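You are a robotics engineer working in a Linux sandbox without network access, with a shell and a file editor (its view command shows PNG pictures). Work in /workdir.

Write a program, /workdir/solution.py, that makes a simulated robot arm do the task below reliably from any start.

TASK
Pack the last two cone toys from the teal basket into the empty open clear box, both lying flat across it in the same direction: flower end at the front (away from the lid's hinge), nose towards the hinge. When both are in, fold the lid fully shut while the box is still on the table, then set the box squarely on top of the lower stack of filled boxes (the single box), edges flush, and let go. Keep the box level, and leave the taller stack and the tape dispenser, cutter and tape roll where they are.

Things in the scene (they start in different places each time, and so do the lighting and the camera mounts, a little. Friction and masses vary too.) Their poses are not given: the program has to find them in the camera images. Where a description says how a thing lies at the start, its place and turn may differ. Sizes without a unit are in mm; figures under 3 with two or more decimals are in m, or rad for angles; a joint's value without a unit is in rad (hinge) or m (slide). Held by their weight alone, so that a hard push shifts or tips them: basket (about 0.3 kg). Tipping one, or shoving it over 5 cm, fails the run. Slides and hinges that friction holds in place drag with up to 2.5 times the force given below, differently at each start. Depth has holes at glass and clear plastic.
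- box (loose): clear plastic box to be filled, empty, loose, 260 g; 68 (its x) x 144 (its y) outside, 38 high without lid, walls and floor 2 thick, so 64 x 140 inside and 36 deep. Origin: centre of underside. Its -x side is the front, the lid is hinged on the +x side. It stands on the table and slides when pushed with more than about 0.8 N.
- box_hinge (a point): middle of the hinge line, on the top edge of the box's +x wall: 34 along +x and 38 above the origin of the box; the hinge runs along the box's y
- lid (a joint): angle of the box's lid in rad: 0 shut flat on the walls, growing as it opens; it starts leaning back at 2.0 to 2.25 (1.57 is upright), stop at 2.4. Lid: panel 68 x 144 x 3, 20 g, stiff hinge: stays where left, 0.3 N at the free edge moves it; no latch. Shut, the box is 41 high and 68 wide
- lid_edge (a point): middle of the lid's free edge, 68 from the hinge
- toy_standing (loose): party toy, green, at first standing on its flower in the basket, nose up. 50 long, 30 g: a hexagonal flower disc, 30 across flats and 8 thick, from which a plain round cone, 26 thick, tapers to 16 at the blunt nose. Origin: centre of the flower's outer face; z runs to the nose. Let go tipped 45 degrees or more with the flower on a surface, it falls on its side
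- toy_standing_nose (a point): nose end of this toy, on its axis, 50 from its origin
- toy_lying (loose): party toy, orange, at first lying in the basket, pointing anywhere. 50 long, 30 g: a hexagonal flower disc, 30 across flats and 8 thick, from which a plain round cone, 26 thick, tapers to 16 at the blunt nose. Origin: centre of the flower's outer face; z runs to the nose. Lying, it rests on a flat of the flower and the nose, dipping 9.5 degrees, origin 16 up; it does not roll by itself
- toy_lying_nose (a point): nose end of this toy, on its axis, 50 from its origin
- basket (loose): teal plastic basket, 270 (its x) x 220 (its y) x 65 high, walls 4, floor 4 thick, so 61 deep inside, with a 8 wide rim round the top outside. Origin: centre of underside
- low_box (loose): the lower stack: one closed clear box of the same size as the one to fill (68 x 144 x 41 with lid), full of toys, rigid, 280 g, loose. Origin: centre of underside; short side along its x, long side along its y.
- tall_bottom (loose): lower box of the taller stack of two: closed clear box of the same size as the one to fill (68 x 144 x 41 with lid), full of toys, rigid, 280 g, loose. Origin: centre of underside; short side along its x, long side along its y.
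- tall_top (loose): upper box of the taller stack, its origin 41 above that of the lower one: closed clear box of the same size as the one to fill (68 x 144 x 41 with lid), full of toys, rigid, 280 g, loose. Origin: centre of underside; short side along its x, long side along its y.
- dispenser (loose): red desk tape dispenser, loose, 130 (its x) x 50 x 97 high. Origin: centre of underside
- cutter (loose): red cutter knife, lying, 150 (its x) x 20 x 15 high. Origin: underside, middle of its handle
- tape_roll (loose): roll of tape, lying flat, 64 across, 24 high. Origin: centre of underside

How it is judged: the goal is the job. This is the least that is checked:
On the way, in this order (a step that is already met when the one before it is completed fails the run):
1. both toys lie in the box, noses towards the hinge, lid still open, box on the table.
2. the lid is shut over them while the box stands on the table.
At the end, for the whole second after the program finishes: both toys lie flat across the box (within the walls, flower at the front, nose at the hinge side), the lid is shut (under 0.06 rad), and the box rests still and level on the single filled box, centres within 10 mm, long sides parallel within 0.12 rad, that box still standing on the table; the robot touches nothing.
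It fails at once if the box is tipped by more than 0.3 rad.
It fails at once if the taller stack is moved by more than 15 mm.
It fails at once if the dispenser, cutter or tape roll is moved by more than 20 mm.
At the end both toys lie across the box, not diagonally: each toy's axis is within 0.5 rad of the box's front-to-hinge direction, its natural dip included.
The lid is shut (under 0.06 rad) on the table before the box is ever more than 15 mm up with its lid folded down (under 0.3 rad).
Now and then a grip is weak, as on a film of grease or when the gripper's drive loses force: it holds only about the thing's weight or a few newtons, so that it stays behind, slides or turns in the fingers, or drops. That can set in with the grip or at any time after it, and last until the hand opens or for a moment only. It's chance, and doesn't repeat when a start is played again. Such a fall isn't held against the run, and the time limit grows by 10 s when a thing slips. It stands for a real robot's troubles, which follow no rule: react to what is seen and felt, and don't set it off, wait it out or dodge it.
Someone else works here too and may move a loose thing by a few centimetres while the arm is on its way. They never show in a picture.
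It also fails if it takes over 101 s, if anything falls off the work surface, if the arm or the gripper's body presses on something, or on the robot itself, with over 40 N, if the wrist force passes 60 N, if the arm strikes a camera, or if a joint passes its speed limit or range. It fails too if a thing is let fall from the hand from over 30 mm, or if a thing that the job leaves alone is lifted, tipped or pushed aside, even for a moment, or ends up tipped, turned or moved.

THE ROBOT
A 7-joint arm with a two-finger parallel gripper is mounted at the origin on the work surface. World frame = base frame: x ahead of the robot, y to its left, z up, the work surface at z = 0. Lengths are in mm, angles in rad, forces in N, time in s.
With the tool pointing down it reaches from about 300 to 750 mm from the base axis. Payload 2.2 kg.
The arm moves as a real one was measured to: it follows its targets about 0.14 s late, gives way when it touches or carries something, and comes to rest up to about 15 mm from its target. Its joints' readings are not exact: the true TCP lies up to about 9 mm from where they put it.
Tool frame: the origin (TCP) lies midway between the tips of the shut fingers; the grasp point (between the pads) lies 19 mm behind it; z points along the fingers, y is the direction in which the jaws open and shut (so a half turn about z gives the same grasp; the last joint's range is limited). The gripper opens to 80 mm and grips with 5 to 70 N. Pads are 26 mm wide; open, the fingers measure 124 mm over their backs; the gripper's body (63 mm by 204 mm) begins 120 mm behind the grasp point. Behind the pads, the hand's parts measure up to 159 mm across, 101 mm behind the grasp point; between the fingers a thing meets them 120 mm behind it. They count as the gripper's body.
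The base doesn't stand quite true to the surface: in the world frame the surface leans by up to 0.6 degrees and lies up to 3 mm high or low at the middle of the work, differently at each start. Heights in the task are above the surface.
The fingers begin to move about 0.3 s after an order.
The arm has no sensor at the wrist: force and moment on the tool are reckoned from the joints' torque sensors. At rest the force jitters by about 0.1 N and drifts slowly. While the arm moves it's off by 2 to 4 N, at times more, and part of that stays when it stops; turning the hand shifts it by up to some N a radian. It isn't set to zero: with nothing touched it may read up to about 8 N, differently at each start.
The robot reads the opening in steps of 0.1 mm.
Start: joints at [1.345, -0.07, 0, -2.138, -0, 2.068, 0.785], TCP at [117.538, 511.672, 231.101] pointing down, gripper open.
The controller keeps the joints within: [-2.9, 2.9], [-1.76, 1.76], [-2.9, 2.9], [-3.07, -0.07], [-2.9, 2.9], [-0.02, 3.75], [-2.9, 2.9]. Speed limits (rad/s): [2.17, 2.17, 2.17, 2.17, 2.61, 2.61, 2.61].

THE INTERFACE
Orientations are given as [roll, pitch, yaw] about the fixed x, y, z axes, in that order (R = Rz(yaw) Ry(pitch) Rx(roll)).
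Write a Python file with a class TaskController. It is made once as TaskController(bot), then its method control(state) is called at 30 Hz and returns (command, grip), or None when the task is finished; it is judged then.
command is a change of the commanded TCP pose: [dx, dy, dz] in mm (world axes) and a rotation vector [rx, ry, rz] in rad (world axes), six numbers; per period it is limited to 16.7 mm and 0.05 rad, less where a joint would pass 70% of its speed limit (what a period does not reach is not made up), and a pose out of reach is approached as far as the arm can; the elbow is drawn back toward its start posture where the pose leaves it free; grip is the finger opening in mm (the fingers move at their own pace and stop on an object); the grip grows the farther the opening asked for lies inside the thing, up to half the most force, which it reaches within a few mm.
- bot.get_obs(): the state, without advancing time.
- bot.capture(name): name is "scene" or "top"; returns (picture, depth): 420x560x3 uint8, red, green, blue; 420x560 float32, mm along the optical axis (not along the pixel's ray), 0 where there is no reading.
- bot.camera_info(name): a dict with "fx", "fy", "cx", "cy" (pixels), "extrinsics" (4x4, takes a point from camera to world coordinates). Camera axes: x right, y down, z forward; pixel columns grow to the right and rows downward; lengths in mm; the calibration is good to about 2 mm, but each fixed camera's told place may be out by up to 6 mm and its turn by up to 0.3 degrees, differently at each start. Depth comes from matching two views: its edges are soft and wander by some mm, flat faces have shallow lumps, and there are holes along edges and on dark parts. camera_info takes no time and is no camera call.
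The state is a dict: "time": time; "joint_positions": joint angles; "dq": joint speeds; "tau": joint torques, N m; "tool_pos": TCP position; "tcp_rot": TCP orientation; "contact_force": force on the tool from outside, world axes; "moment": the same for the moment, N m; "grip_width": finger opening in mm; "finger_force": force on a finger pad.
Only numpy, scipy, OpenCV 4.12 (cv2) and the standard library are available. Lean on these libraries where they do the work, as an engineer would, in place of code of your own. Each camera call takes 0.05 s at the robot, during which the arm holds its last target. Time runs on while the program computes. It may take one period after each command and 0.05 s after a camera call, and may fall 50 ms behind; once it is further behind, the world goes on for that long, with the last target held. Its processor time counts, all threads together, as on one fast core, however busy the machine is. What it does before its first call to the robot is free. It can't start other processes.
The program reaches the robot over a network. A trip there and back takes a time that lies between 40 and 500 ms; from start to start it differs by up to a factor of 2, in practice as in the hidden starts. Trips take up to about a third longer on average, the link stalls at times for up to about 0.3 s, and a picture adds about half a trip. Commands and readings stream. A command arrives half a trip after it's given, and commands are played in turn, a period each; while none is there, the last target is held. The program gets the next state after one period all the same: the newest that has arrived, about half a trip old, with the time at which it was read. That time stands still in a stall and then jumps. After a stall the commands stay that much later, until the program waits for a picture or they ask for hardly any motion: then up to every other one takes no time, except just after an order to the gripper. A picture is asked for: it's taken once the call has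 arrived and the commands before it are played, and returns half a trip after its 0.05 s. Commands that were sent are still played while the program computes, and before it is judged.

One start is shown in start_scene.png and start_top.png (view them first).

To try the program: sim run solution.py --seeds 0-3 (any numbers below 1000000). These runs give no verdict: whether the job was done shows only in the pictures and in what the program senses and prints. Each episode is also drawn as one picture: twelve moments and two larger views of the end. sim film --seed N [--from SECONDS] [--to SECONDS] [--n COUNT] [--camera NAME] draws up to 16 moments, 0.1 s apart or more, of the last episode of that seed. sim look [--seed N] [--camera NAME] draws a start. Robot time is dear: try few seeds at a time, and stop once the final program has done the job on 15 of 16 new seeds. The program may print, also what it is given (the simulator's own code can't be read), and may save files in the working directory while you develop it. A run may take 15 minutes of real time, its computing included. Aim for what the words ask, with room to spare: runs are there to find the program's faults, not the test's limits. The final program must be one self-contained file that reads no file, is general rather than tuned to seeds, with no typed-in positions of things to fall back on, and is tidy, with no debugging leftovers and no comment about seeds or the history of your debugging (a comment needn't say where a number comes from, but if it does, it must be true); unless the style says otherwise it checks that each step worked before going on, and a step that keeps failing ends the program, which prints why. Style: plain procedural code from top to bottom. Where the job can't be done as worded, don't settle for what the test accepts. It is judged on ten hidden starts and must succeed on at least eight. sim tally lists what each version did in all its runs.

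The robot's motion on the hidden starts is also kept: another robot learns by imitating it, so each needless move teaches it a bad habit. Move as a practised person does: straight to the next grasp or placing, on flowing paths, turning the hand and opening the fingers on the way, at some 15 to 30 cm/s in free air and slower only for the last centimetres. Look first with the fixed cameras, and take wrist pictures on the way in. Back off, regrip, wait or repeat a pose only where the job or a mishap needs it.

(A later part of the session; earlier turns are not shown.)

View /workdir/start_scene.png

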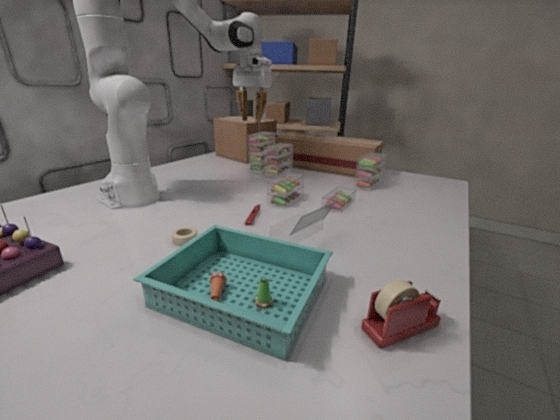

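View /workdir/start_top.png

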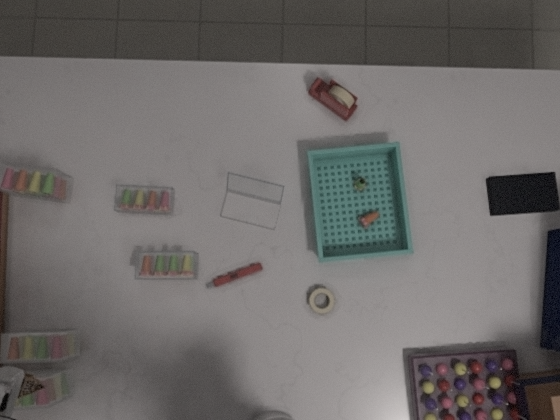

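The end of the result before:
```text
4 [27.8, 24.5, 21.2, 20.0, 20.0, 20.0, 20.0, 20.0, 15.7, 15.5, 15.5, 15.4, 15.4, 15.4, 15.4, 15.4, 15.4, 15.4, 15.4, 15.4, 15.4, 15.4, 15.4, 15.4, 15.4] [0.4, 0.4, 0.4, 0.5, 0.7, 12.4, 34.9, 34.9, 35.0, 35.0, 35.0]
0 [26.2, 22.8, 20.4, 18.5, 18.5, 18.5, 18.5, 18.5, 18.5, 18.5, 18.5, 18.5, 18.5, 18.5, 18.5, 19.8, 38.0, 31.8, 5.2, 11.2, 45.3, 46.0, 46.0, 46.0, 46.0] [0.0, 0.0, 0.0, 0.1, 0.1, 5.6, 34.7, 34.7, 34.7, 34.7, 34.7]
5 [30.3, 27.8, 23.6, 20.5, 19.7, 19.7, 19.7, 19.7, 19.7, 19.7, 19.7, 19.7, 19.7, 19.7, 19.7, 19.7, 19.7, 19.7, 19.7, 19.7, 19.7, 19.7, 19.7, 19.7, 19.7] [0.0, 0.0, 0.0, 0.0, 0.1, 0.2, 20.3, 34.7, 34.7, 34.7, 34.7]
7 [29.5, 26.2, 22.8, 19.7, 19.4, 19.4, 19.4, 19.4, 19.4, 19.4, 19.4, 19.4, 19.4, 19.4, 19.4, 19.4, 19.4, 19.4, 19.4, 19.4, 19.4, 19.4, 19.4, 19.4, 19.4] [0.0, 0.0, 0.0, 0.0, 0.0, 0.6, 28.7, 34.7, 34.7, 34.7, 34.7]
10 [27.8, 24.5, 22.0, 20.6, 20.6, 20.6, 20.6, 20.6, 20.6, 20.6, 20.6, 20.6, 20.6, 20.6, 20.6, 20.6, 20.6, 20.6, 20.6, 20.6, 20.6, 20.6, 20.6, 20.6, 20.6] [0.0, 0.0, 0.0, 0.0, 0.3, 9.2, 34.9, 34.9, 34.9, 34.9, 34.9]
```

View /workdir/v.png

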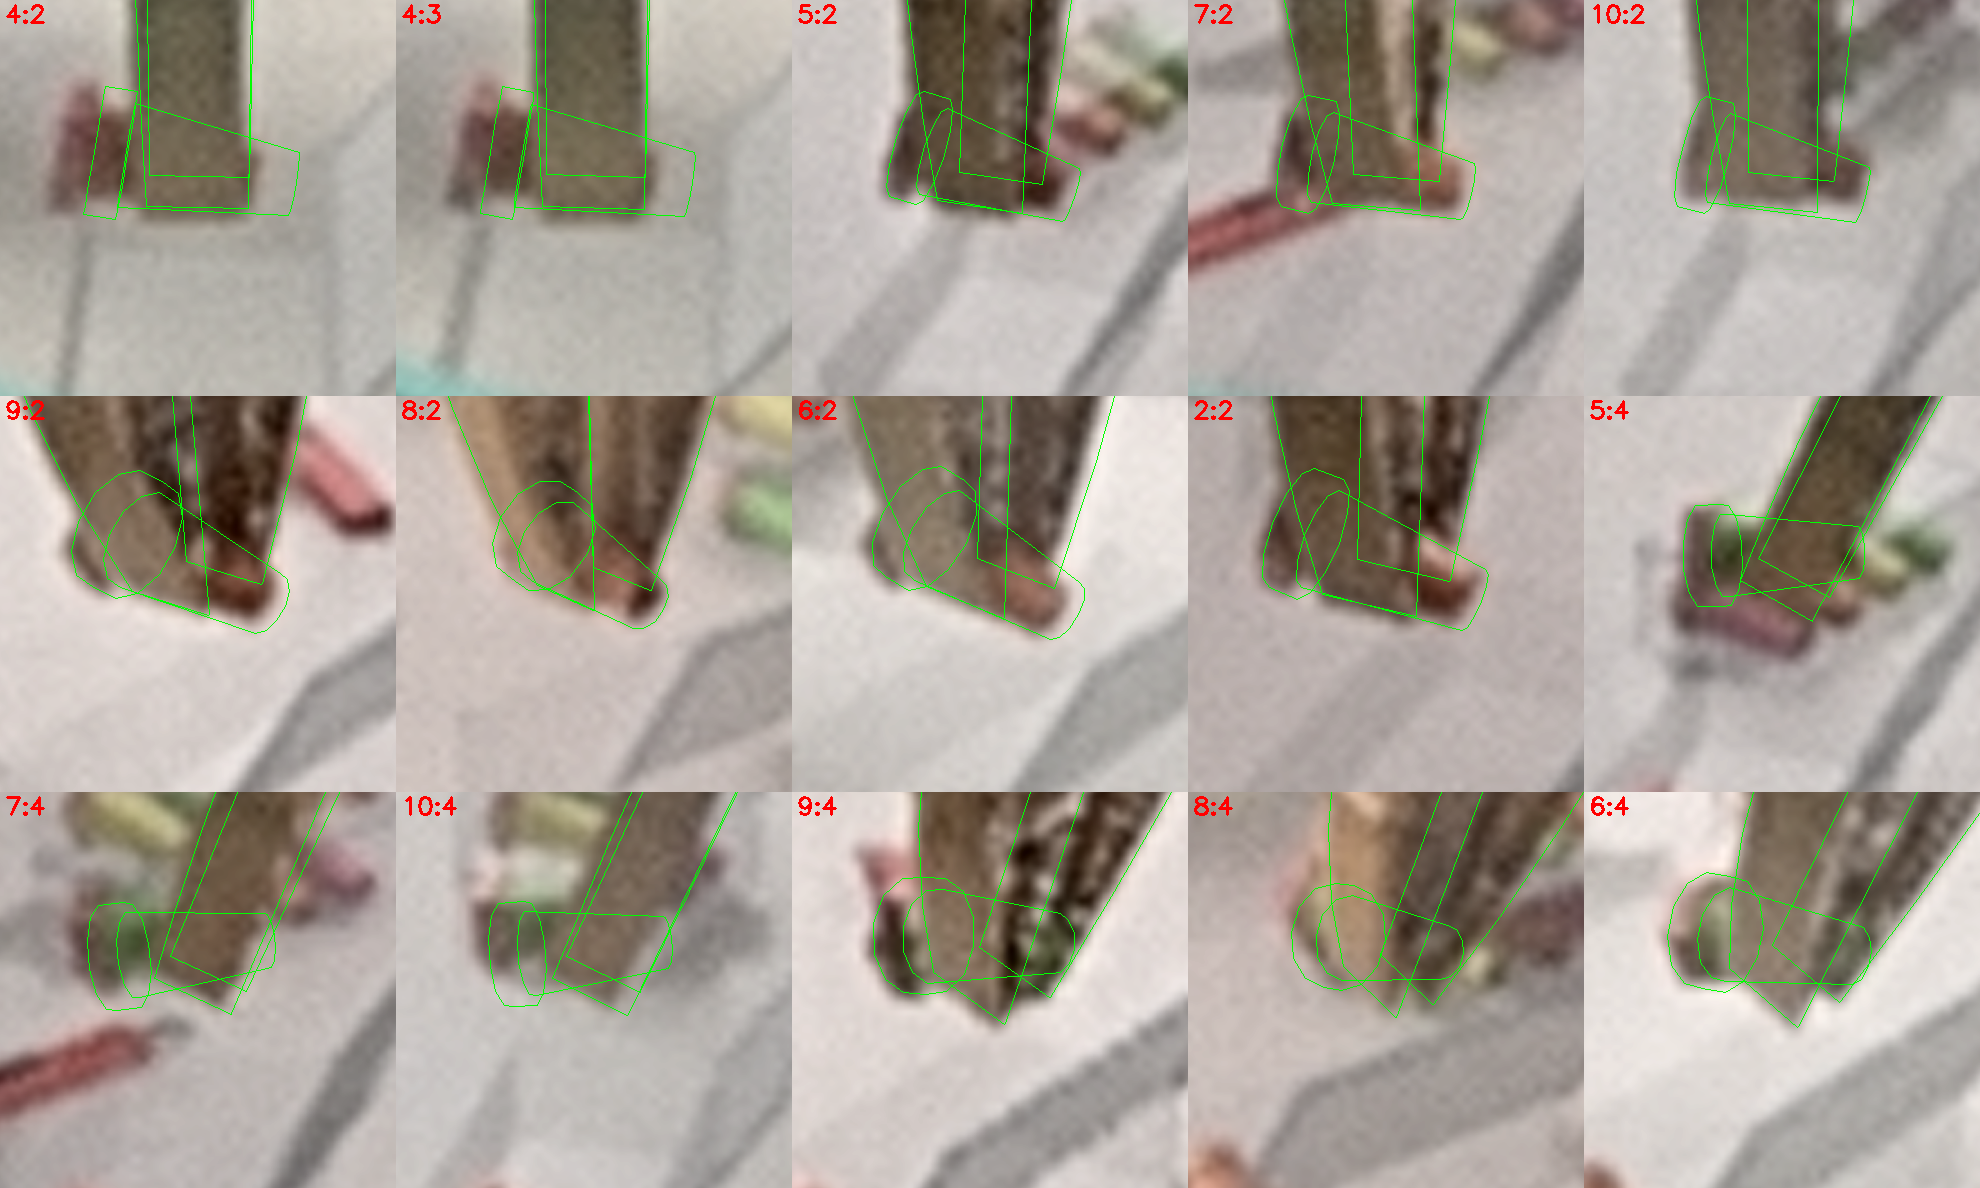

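```bash
cd /workdir; python3 - <<'E'
from edlib import *
e=Ed();rep=e.rep;between=e.between
between("    if not toy.standing and abs(width - CONE_WIDTH)","    solid = [(piece - tcp)","")
rep("return SimpleNamespace(solid=solid, half_turn=half_turn, tilt=tilt)\n",'''return SimpleNamespace(solid=solid, half_turn=half_turn, tilt=tilt,
                           width=STANDING_WIDTH if toy.standing else LYING_WIDTH)


def held_solid(rig, hold):
    """The held toy in the tool frame.  The width its taper gives tells how far it has shifted along the pads."""
    extra = rig.state["grip_width"] - hold.width
    axis = hold.solid[1].mean(0) - hold.solid[0].mean(0)
    shift = 2 * max(extra, -5) if extra < 2.5 else 0
    return [piece + shift * axis / np.linalg.norm(axis) for piece in hold.solid]
''')
rep("points = np.vstack(hold.solid) @","points = np.vstack(held_solid(rig, hold)) @")
rep("for piece in hold.solid])\n        look_at_box","for piece in held_solid(rig, hold)])\n        look_at_box")
between("CONE_WIDTH = 19.9","STANDING_GRIP_Z, TIP","LYING_WIDTH, STANDING_WIDTH = 19.9, 18.3                      # readings with the pads pressed into a toy\n")
rep("toy.floor + 5]","toy.floor + 6]")
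rep('''            unmoved = np.all(abs(pose - toy.pose) < [5, 5, 0.15])
            if unmoved and toy.checked and is_hidden(rig, views[:1], toy):
                pose = toy.pose                                # the earlier look from above was more exact
''','''            if toy.checked and np.all(abs(pose - toy.pose) < [5, 5, 0.2]):
                tolerance = max(tolerance, 0.9)
                if is_hidden(rig, views[:1], toy):
                    pose = toy.pose                            # the earlier look from above was more exact
''')
rep("    print('held', seen, (held - expected).round(2))\n","")
between("            print([(local","            if all(toy.checked","")
rep('''f"{toy.name} toy laid down {(true_tcp(rig) - goal[:3]).round(1)}"''','''f"{toy.name} toy laid in the box"''')
e.save()
E
sed -n '1,66p;345,620p' solution.py
```

```bash
cd /workdir; sed -n '620,1300p' solution.py | head -c 29500
```

```text
"""Pack two cone toys into the clear box, shut its lid and stack it on the single filled box.

Everything is located by fitting the outline of a simple solid to the pictures: clear boxes to
the holes they leave in the depth, toys to their colour.  Poses are kept in the table frame (the
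top camera's frame, levelled so that the surface is z = 0).  The arm's error in that frame is
estimated at every look from the dark cap on its wrist and from its fingers.

A hand pose is [x, y, z, yaw, tilt]: with positive tilt the fingers point along the yaw direction.
A box pose is [x, y, yaw, lid angle]; a toy pose is [x, y, yaw] of its middle.  Units: mm, rad, N, s.
"""
from types import SimpleNamespace

import cv2
import numpy as np
from scipy.ndimage import convolve1d
from scipy.optimize import least_squares
from scipy.spatial.transform import Rotation

cv2.setNumThreads(1)

# The arm and its hand
RATE = 30
LINKS = [(0, 333, 0), (0, 0, -1), (0, 316, 1), (82.5, 0, 1), (-82.5, 384, -1), (0, 0, 1), (88, 0, 1)]
TOOL_LENGTH, TOOL_TWIST = 312.3, -0.785
JOINT_MIN = np.array([-2.9, -1.76, -2.9, -3.07, -2.9, -0.02, -2.9])
JOINT_MAX = np.array([2.9, 1.76, 2.9, -0.07, 2.9, 3.75, 2.9])
JOINT_SPEED = np.array([2.17, 2.17, 2.17, 2.17, 2.61, 2.61, 2.61])
ELBOW_PULL = 0.022 * np.array([0, 1, 1, 1, 1, 1, 0])          # per period
# How the arm gives way, fitted to its recorded motion (SI units, up to a common factor):
# a spring and a damper in each joint and at the flange, dry friction, and a lumped mass.
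JOINT_SPRING, FLANGE_SPRING = np.array([16.2, 11.4, 39.1, 19.5, 28.7, 9.9, 15.0]), np.repeat([257, 19.4], 3)
JOINT_DAMPER, FLANGE_DAMPER = np.array([2.32, 2.68, 4.43, 4.36, 2.02, 0.81, 1.52]), np.repeat([22.2, 2.58], 3)
JOINT_FRICTION = np.array([0.52, 0.85, 0.32, 0.53, 0.73, 0.14, 0.51])
JOINT_INERTIA = np.array([0.2, 0.5, 0.2, 0.15, 0, 0, 0])
FLANGE_BEHIND, FLANGE_MASS, HAND_SAG, BOX_SAG = 200, 2.5, 1.35, 2.0
PAD_HALF = 12.5
FINGER_PROFILE = [(2, 0.4), (32, 16.4), (62, 28.5), (92, 37.5), (130, 39.5)]   # behind the tip, thickness
CAP_BEHIND, CAP_OFF_AXIS, CAP_RADIUS = 381, 2, 33.7
PICTURE_AGE = 0.1                                             # when the state after it was read
FAST, MEDIUM, SLOW, TURN_RATE = 280, 150, 55, 1.2
SMOOTHING = 7                                                 # periods to either side that round a path
YAW_RANGE = (-2.05, 3.62)                                     # from the arm's own direction

# The things
BOX_X, BOX_Y, WALL_TOP, BOX_TOP, LID_WIDTH = 34, 72, 38, 41, 68
BOX_FLOOR, BASKET_FLOOR, BASKET_TOP = 2, 4, 65
TOY_DIP = 0.166
TOY_MIDDLE = 24                                               # from a lying toy's origin

# The plan
TRAVEL_Z, HOVER_Z, ABOVE_LID = 122, 78, 108
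LID_SHUT = 0.05
SLOT_Y = 28
TOY_OPENING, RELEASE_OPENING, EMPTY_WIDTH = 46, 39, 9
PICK_TILT, PLACE_TILT = 1.0, -0.40
LYING_WIDTH, STANDING_WIDTH = 19.9, 18.3                      # readings with the pads pressed into a toy
STANDING_GRIP_Z, TIP_OVERLAP = 33, 17
TRIES = 7


class Failure(Exception):
    """A step cannot be done."""


def note(rig, text):
    print(f"{rig.state['time']:5.1f} s  {text}")
    evidences = []
    for view in views:
        farthest = depth_of(view, np.vstack(solid)).max()
        hidden = grown((view.height > 12) & (view.depth < farthest + 30), 4) | grown(silhouette(view, others), 2)
        evidences.append(evidence(view, view.holes, edge_band(view, solid, reach) & ~hidden, 1.5))
    return evidences


def track_clear(views, solid_of, pose, scale, others):
    """Refit a clear box near its last pose, searching farther if it has been moved."""
    for attempt in range(3):
        evidences = hole_evidence(views, solid_of(pose), others, 4)
        found, cost = fit(solid_of, pose, scale, evidences, hold=0.5)
        count = sum(len(e[1]) for e in evidences)
        if count > 150 and cost < 0.035 * count and np.all(abs(found - pose) < 6 * np.array(scale)):
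            return found, True
        pose = found
        if attempt == 0:
            wide = [(camera, pixels[::7], cover[::7], 6.0)
                    for camera, pixels, cover, _ in hole_evidence(views, solid_of(pose), others, 24)]
            shifts = [np.r_[x, y, np.zeros(len(pose) - 2)] for x in range(-45, 46, 15) for y in range(-45, 46, 15)]
            pose = pose + min(shifts, key=lambda shift: cost_of(solid_of(pose + shift), wide))
            pose = fit(solid_of, pose, scale, wide)[0]
    return pose, False


def rectangle_pose(camera, pixels, z):
    """Centre and direction of the short side of the rectangle round some pixels."""
    corners = cv2.boxPoints(cv2.minAreaRect(backproject(camera, pixels, z)[:, :2].astype(np.float32)))
    short = min(corners[1] - corners[0], corners[2] - corners[1], key=np.linalg.norm)
    return np.r_[corners.mean(0), wrap(np.arctan2(short[1], short[0]), np.pi)]


def stack_solids(stacks):
    return [piece for stack in stacks for piece in stack_solid(stack, stack[3])]


def filled_boxes(rig):
    return stack_solids(rig.stacks + [rig.low])


def find_stacks(top):
    """Every stack of filled boxes as [x, y, yaw, height], and whether all of it is in the picture."""
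    filling = (np.maximum(top.red, top.yellow) > 0.03) & (top.light > 0.4) & ~grown(top.holes == 0, 1)
    filling = cv2.morphologyEx(filling.astype(np.uint8), cv2.MORPH_CLOSE, np.ones((5, 5), np.uint8))
    stacks, whole = [], []
    for pixels in blobs(filling, 300):
        whole.append(pixels.min() > 6 and np.all(pixels.max(0) < np.array(top.depth.shape[::-1]) - 7))
        stacks.append(np.r_[rectangle_pose(top.camera, pixels, 45), 60 if whole[-1] else 4 * BOX_TOP])
    for i in np.flatnonzero(whole):
        for reach in (6, 3):
            others = stack_solids(stacks[:i] + stacks[i + 1:])
            evidences = hole_evidence([top], stack_solids([stacks[i]]), others, reach)
            stacks[i] = fit(lambda p: stack_solid(p, p[3]), stacks[i], [1, 1, 0.015, 4], evidences)[0]
    return stacks, whole


def find_open_box(top, scene, stacks):
    others = stack_solids(stacks)
    clear = (top.holes > 0) & (top.light > 0.45) & ~grown(silhouette(top, others), 2)
    clear = cv2.morphologyEx(clear.astype(np.uint8), cv2.MORPH_OPEN, np.ones((9, 9), np.uint8))
    fits = []
    for pixels in blobs(clear, 1500, 4500):
        middle = rectangle_pose(top.camera, pixels, 50)
        for yaw in (middle[2], middle[2] + np.pi):
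            pose = np.r_[placed([*middle[:2], yaw], [-18, 0, 0])[:2], yaw, 2.1]
            pose = fit(box_solid, pose, [1, 1, 0.015, 0.015], hole_evidence([top], box_solid(pose), others, 5))[0]
            evidences = hole_evidence([top, scene], box_solid(pose), others, 5)
            fits.append((np.mean(mismatch(box_solid(pose), evidences) ** 2), pose))
    if not fits:
        raise Failure("the open box is not to be seen")
    return min(fits, key=lambda f: f[0])[1]


def track_box(rig, views, pose, floor):
    return track_clear(views, lambda p: box_solid(p, floor), pose, [1, 1, 0.015, 0.015], filled_boxes(rig))


def look_at_box(rig, views):
    """Update the box's pose, and with it that of the toys inside.  False if it is not seen."""
    pose, seen = track_box(rig, views, rig.box, rig.floor)
    if seen:
        for toy in rig.toys:
            if toy.pose is not None and toy.floor == BOX_FLOOR:
                toy.near = placed(pose, [*local(rig.box, toy.pose), 0])[:2]
                toy.pose = np.r_[toy.near, toy.pose[2] + pose[2] - rig.box[2]]
        rig.box = pose
    return seen


def find_box_again(rig, views):
    """Find the box in a clear view: on the table or on the low box, with its lid at any angle."""
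    if look_at_box(rig, views):
        return
    floors = (0, BOX_TOP) if np.linalg.norm(rig.box[:2] - rig.low[:2]) < 100 else (0,)
    fits = [(*track_box(rig, views, np.r_[rig.box[:3], lid], floor), floor)
            for floor in floors for lid in (0, 0.5, 1.0, 1.6, 2.1)]
    fits = [(pose, floor) for pose, seen, floor in fits if seen]
    if not fits:
        raise Failure("the box is not to be seen standing level")
    evidences = hole_evidence(views, [piece for f in fits for piece in box_solid(*f)], filled_boxes(rig), 20)
    rig.box, rig.floor = min(fits, key=lambda f: cost_of(box_solid(*f), evidences))


def look_at_low_box(rig, views, box):
    pose, seen = track_clear(views, lambda p: stack_solid(p, BOX_TOP), rig.low[:3], [1, 1, 0.015],
                             stack_solids(rig.stacks) + box)
    if seen:
        rig.low = np.r_[pose, BOX_TOP]
    return seen


# ---------------------------------------------------------------- seeing the toys

def seen_fingers(rig, view):
    tcp, axes, _, _ = kinematics(view.joints)
    return finger_solid(tcp + arm_error(rig, tcp), axes, view.opening)


def not_toys(rig, view):
    """Where the picture shows other coloured things: boxes, tools, fingers and whatever is high up."""
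    return grown(silhouette(view, filled_boxes(rig) + seen_fingers(rig, view))
                 | view.camera.coloured | (view.height > 60), 2)


def toy_evidence(rig, views, toy, xy):
    """How far each pixel near a place differs from its surroundings towards a toy's colours."""
    evidences, middle = [], np.r_[xy[:2], 22]
    for view in views:
        window = silhouette(view, [middle + np.r_[circle(40, -22), circle(36, 32)]])
        hidden = grown((view.depth > 0) & (view.depth < depth_of(view, middle) - 45), 1) | not_toys(rig, view)
        for other in rig.toys:
            if other is not toy and other.pose is not None:
                hidden |= grown(silhouette(view, toy_solid(other.pose, other.standing, other.floor)), 1)
        where = window & ~hidden
        if where.sum() < 0.3 * window.sum():
            continue
        red, yellow = view.red[where], view.yellow[where]
        ground = min(np.percentile(red, 35), 0)
        colour = np.maximum((red - ground) / (0.11 - ground), (yellow - np.percentile(yellow, 35)) / 0.10)
        cover = np.zeros(where.shape, np.float32)
        cover[where] = np.clip(1.3 * colour / np.clip(np.percentile(colour, 95), 0.5, 1) - 0.15, 0, 1)
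        evidences.append(evidence(view, cover, where, 3.0))
    return evidences


def spot_toy(rig, views, toy):
    """The patch of a toy's colour nearest to where it was last: its place on the table, or None."""
    for view in views:
        if toy.name == "orange":
            cone = (view.red > 0.055) & (view.yellow > 0.012) & (view.red < 6 * view.yellow)
        else:
            cone = (view.yellow > 0.05) & (view.red < -0.015) & (view.red > -1.2 * view.yellow)
        patches = blobs(cone & ~not_toys(rig, view), 18, 900)
        places = [backproject(view.camera, pixels.mean(0), 22)[0, :2] for pixels in patches]
        places = [p for p in places if np.linalg.norm(p - toy.near) < toy.within]
        if places:
            return min(places, key=lambda p: np.linalg.norm(p - toy.near))
    return None


def floor_at(rig, xy):
    if np.all(abs(local(rig.box, xy)) < [BOX_X, BOX_Y]):
        return BOX_FLOOR
    return BASKET_FLOOR if cv2.pointPolygonTest(rig.basket, tuple(map(float, xy)), False) > 0 else 0


def is_hidden(rig, views, toy):
    """True if no camera could see half of a toy where it is thought to be."""
    solid = toy_solid(toy.pose, toy.standing, toy.floor)
    for view in views:
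        outline = silhouette(view, solid)
        for _, pixels, _, _ in toy_evidence(rig, [view], toy, toy.pose):
            if outline[indices(pixels)].sum() > 0.5 * outline.sum():
                return False
    return True


def stray_pink(views, evidences, flower):
    """The amount of pink that lies away from a green toy's flower: it tells the toy's two ends apart."""
    stray = 0.0
    for view in views:
        for camera, pixels, _, _ in evidences:
            if camera is view.camera:
                pink = np.clip(view.red[indices(pixels)] / 0.03 - 0.3, 0, 1)
                stray += pink @ ~grown(silhouette(view, [flower]), 1)[indices(pixels)]
    return stray


def look_at_toy(rig, views, toy, tolerance=0.4):
    """Update a toy's pose from the pictures.  False if they do not show it well enough."""
    place = spot_toy(rig, views, toy)
    if place is None:
        return False
    if toy.pose is not None and np.linalg.norm(toy.pose[:2] - place) < 22:
        place = toy.pose[:2]
    evidences, floor = toy_evidence(rig, views, toy, place), floor_at(rig, place)
    if not evidences:
        return False

    def fitted(start, standing, hold=0.05):
        pose, cost = fit(lambda p: toy_solid(p, standing, floor, toy.flower), start, [1, 1, 0.05], evidences, hold)
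        if toy.name == "green":
            cost += stray_pink(views, evidences, toy_solid(pose, standing, floor)[0])
        return pose, cost, standing

    starts = sorted((np.r_[place, yaw] for yaw in np.arange(8) * np.pi / 4),
                    key=lambda start: cost_of(toy_solid(start, False, floor, toy.flower), evidences))
    fits = [fitted(start, False) for start in (starts[0], starts[1], starts[0] + [0, 0, np.pi])]
    pose, cost, standing = min(fits + [fitted(np.r_[place, 0], True)], key=lambda f: f[1])
    if toy.pose is not None:
        as_before = fitted(np.r_[place, toy.pose[2]], toy.standing, hold=0.7)
        if as_before[1] < 1.4 * cost + 5:
            pose, cost, standing = as_before
            if toy.checked and np.all(abs(pose - toy.pose) < [5, 5, 0.2]):
                tolerance = max(tolerance, 0.9)
                if is_hidden(rig, views[:1], toy):
                    pose = toy.pose                            # the earlier look from above was more exact
    if cost > tolerance * sum(cover.sum() for _, _, cover, _ in evidences):
        return False
    toy.pose, toy.standing, toy.floor, toy.near, toy.within = pose, standing, floor, pose[:2], 80
    toy.checked = True
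    return True


def is_packed(rig, toy):
    if toy.pose is None or toy.standing:
        return False
    x, y = local(rig.box, toy.pose)
    return abs(x) < 11 and abs(y) < BOX_Y - 10 and abs(wrap(toy.pose[2] - rig.box[2])) < 0.38


# ---------------------------------------------------------------- seeing the hand

def look_at_cap(rig, top):
    """Correct the arm's error with the dark round cap that sits on the wrist's axis."""
    q = top.joints
    tcp, axes, _, directions = kinematics(q)
    centre = tcp - CAP_BEHIND * axes[:, 2] + CAP_OFF_AXIS * (directions[5] + np.cross(directions[5], axes[:, 2]))
    sight = sight_axes(top.camera, centre)
    if sight[2] @ axes[:, 2] < 0.75:
        return
    rim = circle(CAP_RADIUS, 0, 24) @ axes.T + centre
    offset = arm_error(rig, centre)
    for reach in (7, 3):
        band = edge_band(top, [rim + offset], reach)
        if band.sum() < 200 * reach:
            return
        dark, bright = np.percentile(top.light[band], [15, 70])
        cover = np.clip(2 * (0.6 * dark + 0.4 * bright - top.light) / (bright - dark) + 0.5, 0, 1)
        shift, cost = fit(lambda s: [rim + offset + s @ sight[:2]], [0, 0], [1, 1], [evidence(top, cover, band, 2.0)])
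        offset = offset + shift @ sight[:2]
    if cost < 0.12 * band.sum():
        update_error(rig, q, centre, sight[:2], offset, 0.8)


def look_at_fingers(rig, scene, held):
    """Correct the arm's error with the fingers' outline against the first picture of the scene."""
    q = scene.joints
    tcp, axes, _, _ = kinematics(q)
    fingers = finger_solid(tcp, axes, scene.opening)
    sight, offset, empty = sight_axes(scene.camera, tcp), arm_error(rig, tcp), rig.empty_scene
    core = ~grown(~silhouette(scene, [piece + offset for piece in fingers]), 2) & (scene.warm > 0.03)
    if core.sum() < 60:
        return
    light, warm = np.median(scene.light[core]) - empty.light, np.median(scene.warm[core]) - empty.warm
    contrast = 0.09 * light ** 2 + warm ** 2
    cover = (0.09 * light * (scene.light - empty.light) + warm * (scene.warm - empty.warm)) / (contrast + 1e-6)
    cover = np.clip(1.5 * cover - 0.25, 0, 1)
    lower_part = silhouette(scene, [cuboid((-30, 30), (-90, 90), (-70, 20)) @ axes.T + tcp + offset])
    body = silhouette(scene, [cuboid((-36, 36), (-104, 104), (-200, -125)) @ axes.T + tcp + offset])
    usable = lower_part & ~body & (contrast > 0.01) & (empty.warm < 0.05) & ~grown(silhouette(scene, held), 3)
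    for reach in (6, 3):
        band = edge_band(scene, [piece + offset for piece in fingers], reach) & usable
        if band.sum() < 70 * reach:
            return
```

```text
            return
        shift, cost = fit(lambda s: [piece + offset + s @ sight[:2] for piece in fingers], [0, 0], [1, 1],
                          [evidence(scene, cover, band, 2.5)], hold=0.3)
        offset = offset + shift @ sight[:2]
    if cost < 0.08 * band.sum():
        update_error(rig, q, tcp - 25 * axes[:, 2], sight[:2], offset, 1.5)


def take_pictures(rig):
    return [(*rig.bot.capture(name), rig.bot.get_obs()) for name in ("top", "scene")]


def catch_up(rig):
    """Bring the model of the controller back in step with the resting arm."""
    state = rig.state
    rig.wanted = rig.wanted[-1:] * len(rig.wanted)
    rig.joints = follow(rig, state["joint_positions"], *rig.wanted[-1], periods=0)
    axes = Rotation.from_euler("xyz", state["tcp_rot"]).as_matrix()
    gap = np.r_[rig.pose[:3] - state["tool_pos"], rotation_between(axes, hand_axes(rig.pose))]
    if np.linalg.norm(gap[:3]) > 15 or np.linalg.norm(gap[3:]) > 0.08:
        note(rig, "the arm fell short of its pose")
        rig.sent, rig.drift = (state["tool_pos"].copy(), axes), np.zeros(6)
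        for _ in range(5):
            rig.joints = follow(rig, rig.joints, rig.pose[:3], hand_axes(rig.pose), periods=0)
        yield from dwell(rig, 0.8, correct=False)


def look(rig, held=()):
    """Take both pictures with the arm at rest and correct the arm's error from them."""
    yield from dwell(rig, 0.1)
    shots = take_pictures(rig)
    views = [make_view(camera, *shot) for camera, shot in zip(rig.cameras, shots)]
    rig.state = shots[-1][2]
    rig.covariance[:3, :3] += 0.6 ** 2 * np.eye(3)
    look_at_cap(rig, views[0])
    look_at_fingers(rig, views[1], held)
    yield from catch_up(rig)
    return views


# ---------------------------------------------------------------- the first look

def basket_rim(top):
    teal = (top.red < -0.06) & (top.yellow < 0.05)
    return backproject(top.camera, np.argwhere(teal & (top.height > 30) & (top.height < 80))[::3, ::-1], BASKET_TOP)


def align_scene_camera(rig, scene):
    """Shift and turn the scene camera on the table until it agrees with the top camera."""
    camera = scene.camera
    boxes = box_solid(rig.box) + stack_solids([s for s in rig.stacks + [rig.low] if s[3] < 2.5 * BOX_TOP])
    toys = [piece for toy in rig.toys for piece in toy_solid(toy.pose, toy.standing, toy.floor, toy.flower)]
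    background = stack_solids([s for s in rig.stacks if s[3] >= 2.5 * BOX_TOP])
    pivot = np.r_[rig.box[:2], 0]
    for reach in (6, 3):
        evidences = hole_evidence([scene], boxes, background, reach)
        for toy in rig.toys:
            evidences += toy_evidence(rig, [scene], toy, toy.pose)
        shift = fit(lambda p: [placed(p, piece - pivot) + pivot for piece in boxes + toys],
                    [0, 0, 0], [1, 1, 0.003], evidences, hold=0.3)[0]
        back = turn_z(-shift[2])
        camera.axes = back @ camera.axes
        camera.place = back @ (camera.place - pivot - [shift[0], shift[1], 0]) + pivot


def survey(rig):
    """Find the surface and everything on it while the arm is still out of the way."""
    shots = take_pictures(rig)
    trip = (shots[1][2]["time"] - shots[0][2]["time"] - 0.05) / 1.5
    rig.wanted *= int(np.clip(round(trip * RATE + 2.2), 3, 20))
    rig.cameras = [level_camera(rig.bot.camera_info(name), *shot[:2]) for name, shot in zip(("top", "scene"), shots)]
    top, scene = (make_view(camera, *shot) for camera, shot in zip(rig.cameras, shots))
    rig.empty_scene = scene
    rig.error[3:6] = top.camera.lean

    stacks, whole = find_stacks(top)
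    if not any(whole):
        raise Failure("no filled box is to be seen")
    rig.box, rig.floor = find_open_box(top, scene, stacks), 0
    rig.low = stacks.pop(int(np.argmin([s[3] if w else np.inf for s, w in zip(stacks, whole)])))
    if rig.low[3] > 1.5 * BOX_TOP:
        raise Failure("no single filled box is to be seen")
    for stack in stacks + [rig.low]:
        stack[3] = BOX_TOP * max(1, round(stack[3] / BOX_TOP))
    rig.stacks = stacks
    look_at_low_box(rig, [top], box_solid(rig.box))

    rig.rim = basket_rim(top)
    if len(rig.rim) < 100:
        raise Failure("the basket is not to be seen")
    rig.basket = cv2.convexHull(rig.rim[:, :2].astype(np.float32))
    raised = np.argwhere((top.height > 70) & (top.height < 200))[::5]
    rig.clutter = backproject(top.camera, raised[:, ::-1], top.height[tuple(raised.T)][:, None])
    rig.toys = [SimpleNamespace(name=name, flower=flower, pose=None, near=rig.rim[:, :2].mean(0), within=170)
                for name, flower in (("orange", TOY_FLOWER), ("green", FAINT_FLOWER))]
    for toy in rig.toys:
        if not look_at_toy(rig, [top], toy):
            raise Failure(f"the {toy.name} toy is not to be seen in the basket")
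    align_scene_camera(rig, scene)
    basket = [np.c_[np.repeat(rig.basket[:, 0], 2, axis=0), np.tile([0, BASKET_TOP], len(rig.basket))]]
    for view in (top, scene):
        view.camera.coloured = (np.maximum(view.red, view.yellow) > 0.03) & ~silhouette(view, basket)


# ---------------------------------------------------------------- moving

def take_up_drift(rig):
    """Estimate the gap between where the arm was sent a delay ago and where it is now.

    Along a fast path that gap mostly reflects the uncertain delay, so there it is taken up slowly.
    """
    (old_place, old_axes), (next_place, next_axes) = rig.wanted[:2]
    axes = Rotation.from_euler("xyz", rig.state["tcp_rot"]).as_matrix()
    gap = np.r_[old_place - rig.state["tool_pos"], rotation_between(axes, old_axes)] - rig.drift
    pace = np.r_[next_place - old_place, rotation_between(old_axes, next_axes)]
    for part, slow in ((slice(0, 3), 1.0), (slice(3, 6), 0.004)):
        gap[part] -= pace[part] * (pace[part] @ gap[part]) / (pace[part] @ pace[part] + slow ** 2)
    limit = np.repeat([30, 0.08], 3)
    rig.drift = np.clip(rig.drift + 0.1 * np.clip(gap, -limit / 6, limit / 6), -limit, limit)


def step(rig, pose, correct=True):
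    """One period towards a pose of the readings' frame, leading the arm by what holds it back."""
    if correct and rig.state["time"] > rig.last_time:
        take_up_drift(rig)
    rig.last_time, rig.pose = rig.state["time"], pose
    place, axes = pose[:3] + rig.drift[:3], cv2.Rodrigues(rig.drift[3:])[0] @ hand_axes(pose)
    rig.wanted = rig.wanted[1:] + [(place, axes)]

    q = follow(rig, rig.joints, place, axes)
    speed = rig.speed + 0.7 * ((q - rig.joints) * RATE - rig.speed)
    acceleration = (speed - rig.speed) * RATE
    rig.joints, rig.speed = q, speed
    tcp, _, origins, directions = kinematics(q)
    tip = jacobian_at(tcp, origins, directions)
    flange = jacobian_at(tcp - FLANGE_BEHIND * axes[:, 2], origins, directions)
    torque = (JOINT_DAMPER * speed + flange.T @ (FLANGE_DAMPER * (flange @ speed)) + rig.sag * tip[2]
              + FLANGE_MASS * flange[:3].T @ flange[:3] @ acceleration + JOINT_INERTIA * acceleration
              + 0.85 * JOINT_FRICTION * np.tanh(speed / 0.02))
    lead = np.linalg.solve(np.diag(JOINT_SPRING) + flange.T * FLANGE_SPRING @ flange, torque)
    target_place, target_axes, _, _ = kinematics(q + lead)

    # The controller drops what exceeds its limits, so the command is kept within them.
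    command = np.r_[target_place - rig.sent[0], rotation_between(rig.sent[1], target_axes)]
    turns = np.linalg.lstsq(tip, command / [1000, 1000, 1000, 1, 1, 1], rcond=None)[0]
    command /= max(1, np.linalg.norm(command[:3]) / 16, np.linalg.norm(command[3:]) / 0.048,
                   np.max(abs(turns) * RATE / JOINT_SPEED) / 0.58)
    rig.sent = rig.sent[0] + command[:3], cv2.Rodrigues(command[3:])[0] @ rig.sent[1]
    yield command


def dwell(rig, seconds, correct=True):
    for _ in range(round(seconds * RATE)):
        yield from step(rig, rig.pose, correct)


def spaced(corners):
    """Poses at most 20 mm and 0.1 rad apart along straight legs, and the leg each ends on."""
    poses, legs = [corners[0]], []
    for leg, (start, end) in enumerate(zip(corners, corners[1:])):
        count = 1 + int(max(np.linalg.norm((end - start)[:3]) / 20, np.linalg.norm((end - start)[3:]) / 0.1))
        poses += list(np.linspace(start, end, count + 1)[1:])
        legs += [leg] * count
    return np.array(poses), np.array(legs)


def move(rig, *legs, until=None):
    """Flow through (pose, speed) legs of the table frame.  True if `until` ended the move early."""
    corners = [rig.pose] + [np.r_[pose[:3] - arm_error(rig, np.array(pose[:3])), pose[3:]] for pose, _ in legs]
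    poses, leg = spaced(corners)
    change = np.diff(poses, axis=0)
    spans = np.max([np.linalg.norm(change[:, :3], axis=1) / np.array([speed for _, speed in legs])[leg],
                    np.linalg.norm(change[:, 3:], axis=1) / TURN_RATE,
                    joint_time(joint_path(rig, poses, 2))], axis=0)
    times = np.r_[0, np.cumsum(spans + 1e-6)]
    ticks = np.arange(-SMOOTHING + 1, times[-1] * RATE + SMOOTHING) / RATE
    path = np.array([np.interp(ticks, times, column) for column in poses.T]).T
    window = np.hanning(2 * SMOOTHING + 3)
    for pose in convolve1d(path, window / window.sum(), axis=0, mode="nearest"):
        if until and until():
            return True
        yield from step(rig, pose)
    return False


def here(rig, z=None):
    """The pose the hand has been sent to, in the table frame, or the one above it at height z."""
    pose = rig.pose + np.r_[arm_error(rig, rig.pose[:3]), 0, 0]
    return pose if z is None else at_height(pose, z)


def at_height(pose, z):
    return np.r_[pose[:2], z, pose[3:]]


def travel(rig, goal, opening=None, until=None):
    """Up, across above everything, and down to a pose; the fingers are set once they are clear."""
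    start = here(rig)
    top = max(TRAVEL_Z, goal[2] + 10)
    rise, descent = at_height(start, max(TRAVEL_Z - 15, start[2])), at_height(goal, top - 10)
    middle = at_height((rise + descent) / 2, max(TRAVEL_Z + 10, (rise[2] + descent[2]) / 2))
    middle[:2] *= max(1, 360 / np.linalg.norm(middle[:2]))

    def watch():
        if opening is not None and rig.pose[2] > HOVER_Z:
            rig.grip = opening
        return until is not None and until()

    return (yield from move(rig, (rise, 200), (middle, FAST), (descent, FAST), (goal, MEDIUM), until=watch))


def touch_test(rig, newtons):
    """A test that is true once the hand is pushed up by this much more than it was just before."""
    history = []

    def touched():
        history.append(rig.state["contact_force"][2])
        return len(history) > 12 and np.mean(history[-3:]) - np.median(history[6:-3]) > newtons

    return touched


def stay(rig):
    """Give up the rest of a descent: aim for the height the hand has reached."""
    rise = max(0, rig.state["tool_pos"][2] - rig.pose[2])
    for _ in range(3):
        yield from step(rig, rig.pose + [0, 0, rise / 3, 0, 0], correct=False)
    rig.wanted = rig.wanted[-1:] * len(rig.wanted)


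def lower(rig, goal, newtons=6):
    """Line up with a pose and go straight down to it, slower for the last part.

    False if the hand met something well above the pose.
    """
    start = here(rig)
    lined_up = at_height(goal, max(goal[2], start[2] - 8))
    near = at_height(goal, min(goal[2] + 20, lined_up[2]))
    speed = np.clip(5 * np.linalg.norm((goal - start)[:2]), 80, MEDIUM)
    if (yield from move(rig, (lined_up, speed), (near, 110), (goal, SLOW), until=touch_test(rig, newtons))):
        short = true_tcp(rig)[2] - goal[2]
        note(rig, f"met something {short:.1f} mm early")
        yield from stay(rig)
        return short < 9
    return True


def set_fingers(rig, opening):
    """Order an opening and wait until the fingers have moved and stopped.  Gives their width."""
    rig.grip, widths = opening, [rig.state["grip_width"]]
    for _ in range(2 * RATE):
        moved = abs(widths[-1] - widths[0]) > 1
        yield from step(rig, rig.pose, correct=opening < widths[0] and not moved)
        if rig.state["time"] > rig.last_time:
            widths.append(rig.state["grip_width"])
        if len(widths) > 4 and (abs(widths[-1] - opening) < 2 or moved and np.ptp(widths[-3:]) < 0.4):
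            break
    return widths[-1]


def within_reach(xy, yaw):
    """The nearest yaw that the last joint allows at a place."""
    return np.clip(yaw, *np.add(YAW_RANGE, np.arctan2(xy[1], xy[0])))


def best_yaw(rig, xy, yaw, next_xy=None, next_yaw=None):
    """Of a yaw and its half turns, the one that needs least turning and suits the last joint.

    `next_yaw` gives the yaw that a choice leads to at `next_xy`.
    """
    def cost(y):
        total = abs(y - rig.pose[3]) + 60 * abs(within_reach(xy, y) - y)
        if next_yaw:
            total += 1.5 * abs(next_yaw(y) - y) + 60 * abs(within_reach(next_xy, next_yaw(y)) - next_yaw(y))
        return total

    return within_reach(xy, min(yaw + np.pi * np.arange(-3, 4), key=cost))


def clear_view(rig):
    """Draw the arm back, so that the top camera sees the basket and the boxes, and look."""
    back = np.array([330.0, -40.0])
    yield from travel(rig, np.r_[back, 200, best_yaw(rig, back, 0), 0], max(rig.grip, TOY_OPENING))
    return (yield from look(rig))


# ---------------------------------------------------------------- packing the toys

def stack_points(rig):
    return np.vstack([placed(s, cuboid(np.linspace(-BOX_X, BOX_X, 5), np.linspace(-BOX_Y, BOX_Y, 11), (s[3],)))
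                      for s in rig.stacks + [rig.low]])


def obstacles(rig):
    """Points on the basket's rim, the box's walls and lid, the stacks and the other tall things."""
    along = np.linspace(-BOX_Y, BOX_Y, 11)
    edge_x, edge_z = BOX_X - LID_WIDTH * np.cos(rig.box[3]), WALL_TOP + LID_WIDTH * np.sin(rig.box[3])
    box = np.r_[cuboid((-BOX_X, BOX_X), along, (WALL_TOP,)), cuboid((edge_x,), along, (edge_z,)),
                cuboid((-17, 0, 17), (-BOX_Y, BOX_Y), (WALL_TOP,))]
    camera = rig.cameras[1].place + np.vstack([circle(120, z) for z in range(-400, 100, 50)])
    return np.vstack([rig.rim, rig.clutter, placed(rig.box, box), stack_points(rig), camera])


def clearance(pose, points, opening=TOY_OPENING):
    """Least distance from the fingers, the gripper's body and the wrist to some points."""
    x, y, z = ((points - pose[:3]) @ hand_axes(pose)).T
    x, y, behind = abs(x), abs(y), -z
    finger_y = opening / 2 + np.interp(behind, *zip(*FINGER_PROFILE))
    parts = [(x - 13, y - finger_y, abs(behind - 70) - 70), (x - 32, y - 102, abs(behind - 185) - 46),
             (np.hypot(x, y) - 65, abs(behind - 310) - 80)]
    return min(np.max(part, axis=0).min() for part in parts)


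def standing_grasp(toy, yaw):
    pose = np.r_[toy.pose[:2], toy.floor + STANDING_GRIP_Z, yaw, PICK_TILT]
    pose[:3] += TIP_OVERLAP * hand_axes(pose)[:, 2]
    return pose


def choose_side(rig, toy):
    """The yaw from which to take a standing toy: room for the tilted hand, little joint motion."""
    points = obstacles(rig)
    points = points[np.linalg.norm(points[:, :2] - toy.pose[:2], axis=1) < 420]
    costs = {}
    for yaw in rig.box[2] + np.arange(-1.8, 1.81, 0.3):
        grasp = standing_grasp(toy, yaw)
        joints = joint_path(rig, np.r_[np.linspace(rig.pose, grasp, 12), [grasp] * 7], 10)
        margin = np.minimum(joints - JOINT_MIN, JOINT_MAX - joints).min()
        stretch = max(0, joints[-1, 3] + 1.0) + max(0, joints[:, 5].max() - 3.0)     # a straight elbow or wrist
        miss = np.linalg.norm(kinematics(joints[-1])[0] - grasp[:3])
        costs[yaw] = (joint_time(joints).sum() + 0.5 * max(0, 8 - clearance(grasp, points))
                      + 20 * max(0, 0.25 - margin) + 5 * stretch + 0.2 * miss)
    return min(costs, key=costs.get)


def plan_grasp(rig, toy, yaw=None):
    """The hand's pose on a toy and its yaw and tilt in the box, keeping near a yaw already taken."""
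    if toy.standing:
        return standing_grasp(toy, choose_side(rig, toy) if yaw is None else yaw), 0.0, PLACE_TILT

    def half_turn(hand_yaw):
        return 0.0 if np.cos(hand_yaw - toy.pose[2]) > 0 else np.pi

    yaw = best_yaw(rig, toy.pose, toy.pose[2], rig.box, lambda y: rig.box[2] + half_turn(y))
    return np.r_[placed(toy.pose, [2, 0, toy.floor + 6]), yaw, 0], half_turn(yaw), 0.0


def find_again(rig):
    """After a mishap: look with the arm out of the way, and find the box and both toys."""
    views = yield from clear_view(rig)
    find_box_again(rig, views)
    look_at_low_box(rig, views, box_solid(rig.box))
    rig.rim = basket_rim(views[0])
    rig.basket = cv2.convexHull(rig.rim[:, :2].astype(np.float32))
    for toy in rig.toys:
        toy.pose, toy.within = None, 400
    for toy in 2 * rig.toys:                                   # twice, as each may be in the other's way
        look_at_toy(rig, views, toy, tolerance=0.9)
    for toy in rig.toys:
        if toy.pose is None:
            raise Failure(f"the {toy.name} toy is not to be seen any more")


def recover_toy(rig, toy):
    """A toy is not in the fingers: see whether it stayed behind, else look for it."""
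    note(rig, f"the {toy.name} toy is not in the fingers")
    before = toy.pose
    if np.linalg.norm(true_tcp(rig)[:2] - before[:2]) < 60:
        yield from move(rig, (here(rig, TRAVEL_Z), MEDIUM))
        views = yield from look(rig)
        if (look_at_toy(rig, views, toy) and np.linalg.norm(toy.pose[:2] - before[:2]) < 12
                and abs(wrap(toy.pose[2] - before[2])) < 0.4):
            return
    toy.near = (true_tcp(rig)[:2] + before[:2]) / 2
    yield from find_again(rig)


def pick_toy(rig, toy):
    """Take a toy.  Gives how it is held, or None if it has to be tried again."""
    grasp, _, _ = plan_grasp(rig, toy)
    was_standing, points = toy.standing, obstacles(rig)
    opening = next((o for o in (TOY_OPENING, 40) if toy.standing or clearance(grasp, points, o) > 0), 34)
    yield from travel(rig, at_height(grasp, HOVER_Z), opening)
    views = yield from look(rig)
    if not (look_at_toy(rig, views, toy) or is_hidden(rig, views, toy)) or toy.standing != was_standing:
        note(rig, f"the {toy.name} toy is not as it was")
        yield from find_again(rig)
        return None
    look_at_box(rig, views)
    for other in rig.toys:
        if other is not toy and other.floor == BOX_FLOOR and not is_hidden(rig, views, other):
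            other.checked = look_at_toy(rig, views, other)
    grasp, half_turn, tilt = plan_grasp(rig, toy, grasp[3])
    if not (yield from lower(rig, grasp)):
        yield from find_again(rig)
        return None
    width = yield from set_fingers(rig, 5)
    if not EMPTY_WIDTH < width < 37:
        yield from set_fingers(rig, max(opening, width + 6))
        yield from recover_toy(rig, toy)
        return None
    note(rig, f"{toy.name} toy gripped, fingers {width:.1f} mm apart")
    axes, tcp = hand_axes(grasp), true_tcp(rig)
    solid = [(piece - tcp) @ axes for piece in toy_solid(toy.pose, toy.standing, toy.floor)]
    return SimpleNamespace(solid=solid, half_turn=half_turn, tilt=tilt,
                           width=STANDING_WIDTH if toy.standing else LYING_WIDTH)


def held_solid(rig, hold):
    """The held toy in the tool frame.  The width its taper gives tells how far it has shifted along the pads."""
    extra = rig.state["grip_width"] - hold.width
    axis = hold.solid[1].mean(0) - hold.solid[0].mean(0)
    shift = 2 * max(extra, -5) if extra < 2.5 else 0
    return [piece + shift * axis / np.linalg.norm(axis) for piece in hold.solid]


def slot_pose(rig, toy, hold):
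    """The hand's pose that has the held toy just over the floor of its place in the box."""
    slot = -SLOT_Y
    for other in rig.toys:
        if other is not toy and other.floor == BOX_FLOOR:
            y = local(rig.box, other.pose)[1]
            slot = max(y + 2 * SLOT_Y, SLOT_Y) if y < 0 else min(y - 2 * SLOT_Y, -SLOT_Y)
            slot = np.clip(slot, -36, 36)
    points = np.vstack(held_solid(rig, hold)) @ hand_axes([0, 0, 0, hold.half_turn, hold.tilt]).T
    x = -(points[:, 0].min() + points[:, 0].max()) / 2 - (1.5 if hold.tilt else 0)
    z = max(2.5 - points[:, 2].min(), 3 + PAD_HALF * abs(np.sin(hold.tilt)))
    return np.r_[placed(rig.box, [x, slot, z]), within_reach(rig.box, rig.box[2] + hold.half_turn), hold.tilt], slot


def place_toy(rig, toy, hold):
    """Carry the held toy to the box and lay it down there."""
    def dropped():
        return rig.state["grip_width"] < EMPTY_WIDTH

    goal, slot = slot_pose(rig, toy, hold)
    yield from travel(rig, at_height(goal, HOVER_Z), until=dropped)
    for newtons in (5, 10):
        if dropped():
            break
        tcp, axes = true_tcp(rig), hand_axes(rig.pose)
        views = yield from look(rig, [piece @ axes.T + tcp for piece in held_solid(rig, hold)])
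        look_at_box(rig, views)
        goal, slot = slot_pose(rig, toy, hold)
        if (yield from lower(rig, goal, newtons)) or newtons == 10:
            break
        yield from move(rig, (here(rig, HOVER_Z - 10), MEDIUM))
    if dropped():
        yield from recover_toy(rig, toy)
        return
    yield from set_fingers(rig, max(RELEASE_OPENING, rig.state["grip_width"] + 12))
    note(rig, f"{toy.name} toy laid in the box")
    toy.pose = np.r_[placed(rig.box, [0, slot, 0])[:2], rig.box[2]]
    toy.standing, toy.floor, toy.near, toy.checked = False, BOX_FLOOR, toy.pose[:2], False


def pack_toys(rig):
    """Put both toys in the box.  Ends behind the lid, having seen them both lie as they should."""
    for _ in range(TRIES):
        waiting = [toy for toy in rig.toys if not is_packed(rig, toy)]
        if waiting:
            toy = min(waiting, key=lambda t: (t.floor != BOX_FLOOR, t.standing))
            hold = yield from pick_toy(rig, toy)
            if hold:
                yield from place_toy(rig, toy, hold)
        if all(is_packed(rig, toy) for toy in rig.toys):
            yield from travel(rig, at_height(lid_sweep(rig)[0], ABOVE_LID))
            views = yield from look(rig)
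            look_at_box(rig, views)
            for toy in rig.toys:
                if waiting and not is_hidden(rig, views, toy):
                    toy.checked = look_at_toy(rig, views, toy)
            if all(toy.checked and is_packed(rig, toy) for toy in rig.toys):
                return
            note(rig, "the toys may not lie as they should")
            yield from find_again(rig)
    raise Failure("the toys could not be laid in the box")


# ---------------------------------------------------------------- shutting and stacking the box

def lid_sweep(rig):
    """Hand poses that fold the lid over with the side of the fingers.

    The fingers push at the free edge, where the lid yields before the box slides.  Past upright
    they creep towards the hinge, so that their drag holds the box down.
    """
    corners = []
    for angle in np.linspace(rig.box[3] + 0.16, 0.1, 12):
        outer = np.array([BOX_X + 3 * np.sin(angle), 0, WALL_TOP + 3 * np.cos(angle)])
        along = np.array([-np.cos(angle), 0, np.sin(angle)])
        if angle > np.pi / 2:
            corners.append(outer + LID_WIDTH * along - [0, 0, np.interp(angle, [np.pi / 2, 1.8], [12, 9])])
        else:
            corners.append(outer + along * np.interp(angle, [0, np.pi / 2], [48, LID_WIDTH - 12]))
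    yaw, stacks = best_yaw(rig, rig.box, rig.box[2]), stack_points(rig)
    sweeps = [[np.r_[placed(rig.box, corner + [PAD_HALF, y, rig.floor]), yaw, 0] for corner in corners]
              for y in (0, -20, 20, -40, 40)]
    return max(sweeps, key=lambda sweep: min(10, *(clearance(pose, stacks) for pose in sweep[:3])))


def box_grasp(rig):
    turn = wrap(rig.low[2] - rig.box[2], np.pi)
    yaw = best_yaw(rig, rig.box, rig.box[2] + np.pi / 2, rig.low, lambda y: y + turn)
    return np.r_[rig.box[:2], rig.floor + 9, yaw, 0]


def fold_lid(rig):
    """Fold the lid over and press it down.  Ends above the box with the hand open, ready to take it."""
    sweep, top = lid_sweep(rig), rig.floor + BOX_TOP
    if np.linalg.norm(here(rig)[:2] - sweep[0][:2]) > 25 or abs(rig.pose[3] - sweep[0][3]) > 0.3:
        yield from travel(rig, at_height(sweep[0], rig.floor + ABOVE_LID), RELEASE_OPENING)
    legs = [(at_height(sweep[0], here(rig)[2] - 5), MEDIUM), *zip(sweep, np.linspace(MEDIUM, SLOW, len(sweep))),
            (at_height(sweep[-1], top - 5), 30)]
    if (yield from move(rig, *legs, until=touch_test(rig, 6))):
        yield from stay(rig)
    else:
        yield from dwell(rig, 0.1, correct=False)
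    rig.box[3], rig.grip = 0.0, 80
    hover = at_height(box_grasp(rig), top + 20)
    yield from move(rig, (here(rig, max(here(rig)[2], top) + 22), MEDIUM), (at_height(hover, top + 32), FAST),
                    (hover, MEDIUM))


def carrying_height(rig, start, end):
    """How high the box's underside must be to pass over the low box and any stack on the way."""
    height = BOX_TOP + 24
    for pose in np.linspace(start, end, 15):
        swept = ((pose[0], pose[1]), (2 * BOX_Y + 24, 2 * BOX_X + 36), np.degrees(pose[3]))
        for stack in rig.stacks:
            outline = ((stack[0], stack[1]), (2 * BOX_X, 2 * BOX_Y), np.degrees(stack[2]))
            if cv2.rotatedRectangleIntersection(swept, outline)[0] != cv2.INTERSECT_NONE:
                height = max(height, stack[3] + 30)
    return height


def carry_box(rig):
    """Lift the gripped box and set it on the low box.  False if it slips out on the way."""
    depth, twist = true_tcp(rig)[2] - rig.floor, rig.box[2] - rig.pose[3]

    def dropped():
        """As long as the box is in the fingers, this also keeps its pose up to date."""
        if rig.state["grip_width"] < 2 * BOX_X - 6:
            return True
        rig.box = np.r_[true_tcp(rig)[:2], wrap(rig.state["tcp_rot"][2] + twist), 0]
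        return False

    def over_low_box(height):
        yaw = rig.pose[3] + wrap(rig.low[2] - rig.pose[3] - np.pi / 2, np.pi)
        return np.r_[rig.low[:2], BOX_TOP + depth + height, yaw, 0]

    start, hover = here(rig), over_low_box(20)
    z = carrying_height(rig, start, hover) + depth
    if (yield from move(rig, (at_height(start, z), 120), (at_height(start, z + 8), 80),
                        (at_height(hover, z + 4), 200), (hover, 70), until=dropped)):
        return False
    views = yield from look(rig, box_solid(rig.box, true_tcp(rig)[2] - depth))
    if dropped():
        return False

    expected = np.r_[rig.box[:3], true_tcp(rig)[2] - depth]
    held, seen = track_clear(views, lambda p: box_solid([*p[:3], 0], p[3]), expected, [1, 1, 0.015, 0.5],
                             filled_boxes(rig))
    held = held if seen else expected
    look_at_low_box(rig, views, box_solid([*held[:3], 0], held[3]))
    slid = expected[3] - held[3]
    goal = over_low_box(-3 + (slid if slid > 4 else 0))
    goal[:2] += expected[:2] - held[:2]
    yield from lower(rig, goal)
    return not dropped()


def stack_box(rig):
    """Take the shut box by its long sides, set it on the low box and rise clear of it."""
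    grasp = box_grasp(rig)
    if np.linalg.norm(here(rig)[:2] - grasp[:2]) > 45 or abs(rig.pose[3] - grasp[3]) > 0.4:
        yield from travel(rig, at_height(grasp, rig.floor + BOX_TOP + 20), 80)
        yield from look_at_boxes(rig)
        grasp = box_grasp(rig)
    if (yield from lower(rig, grasp)):
        yield from set_fingers(rig, 50)
        rig.sag = HAND_SAG + BOX_SAG
        if not (yield from carry_box(rig)):
            note(rig, "the box slipped out of the fingers")
        rig.floor = BOX_TOP if np.all(abs(local(rig.low, rig.box)) < [BOX_X, BOX_Y]) else 0
        rig.sag = HAND_SAG
        yield from set_fingers(rig, 80)
    yield from move(rig, (here(rig, max(here(rig)[2], 2 * BOX_TOP + 22)), MEDIUM))


def look_at_boxes(rig):
    """See how the box and the low box stand; if that cannot be seen from here, draw back."""
    views = yield from look(rig)
    if not look_at_box(rig, views):
        note(rig, "the box is not as expected")
        views = yield from clear_view(rig)
        find_box_again(rig, views)
    look_at_low_box(rig, views, box_solid(rig.box, rig.floor))


def shut_and_stack(rig):
    """Shut the lid, then stack the box; look after each step and repeat whichever has not held."""
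    for _ in range(TRIES):
        if rig.box[3] > LID_SHUT:
            yield from fold_lid(rig)
        else:
            yield from stack_box(rig)
        yield from look_at_boxes(rig)
        off, skew = np.linalg.norm(local(rig.low, rig.box)), wrap(rig.box[2] - rig.low[2], np.pi)
        where = f"on the stack, {off:.1f} mm off centre and {skew:.3f} rad askew" if rig.floor else "on the table"
        note(rig, f"box {where}, lid at {rig.box[3]:.3f} rad")
        if rig.floor and rig.box[3] <= LID_SHUT and off < 6 and abs(skew) < 0.07:
            return
    raise Failure("the box could not be shut and set squarely on the stack")


# ---------------------------------------------------------------- the job

def run(rig):
    state = rig.state
    rig.home = state["joint_positions"].copy()
    rig.pose = np.r_[state["tool_pos"], state["tcp_rot"][2], 0]
    rig.sent = state["tool_pos"].copy(), Rotation.from_euler("xyz", state["tcp_rot"]).as_matrix()
    rig.wanted, rig.joints, rig.speed = [rig.sent], rig.home, np.zeros(7)
    rig.drift, rig.sag, rig.last_time = np.zeros(6), HAND_SAG, state["time"]
    rig.error = np.zeros(13)
    rig.covariance = np.diag(np.r_[5, 5, 3, [0.003] * 3, [0.003] * 7] ** 2)
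    try:
        survey(rig)
```

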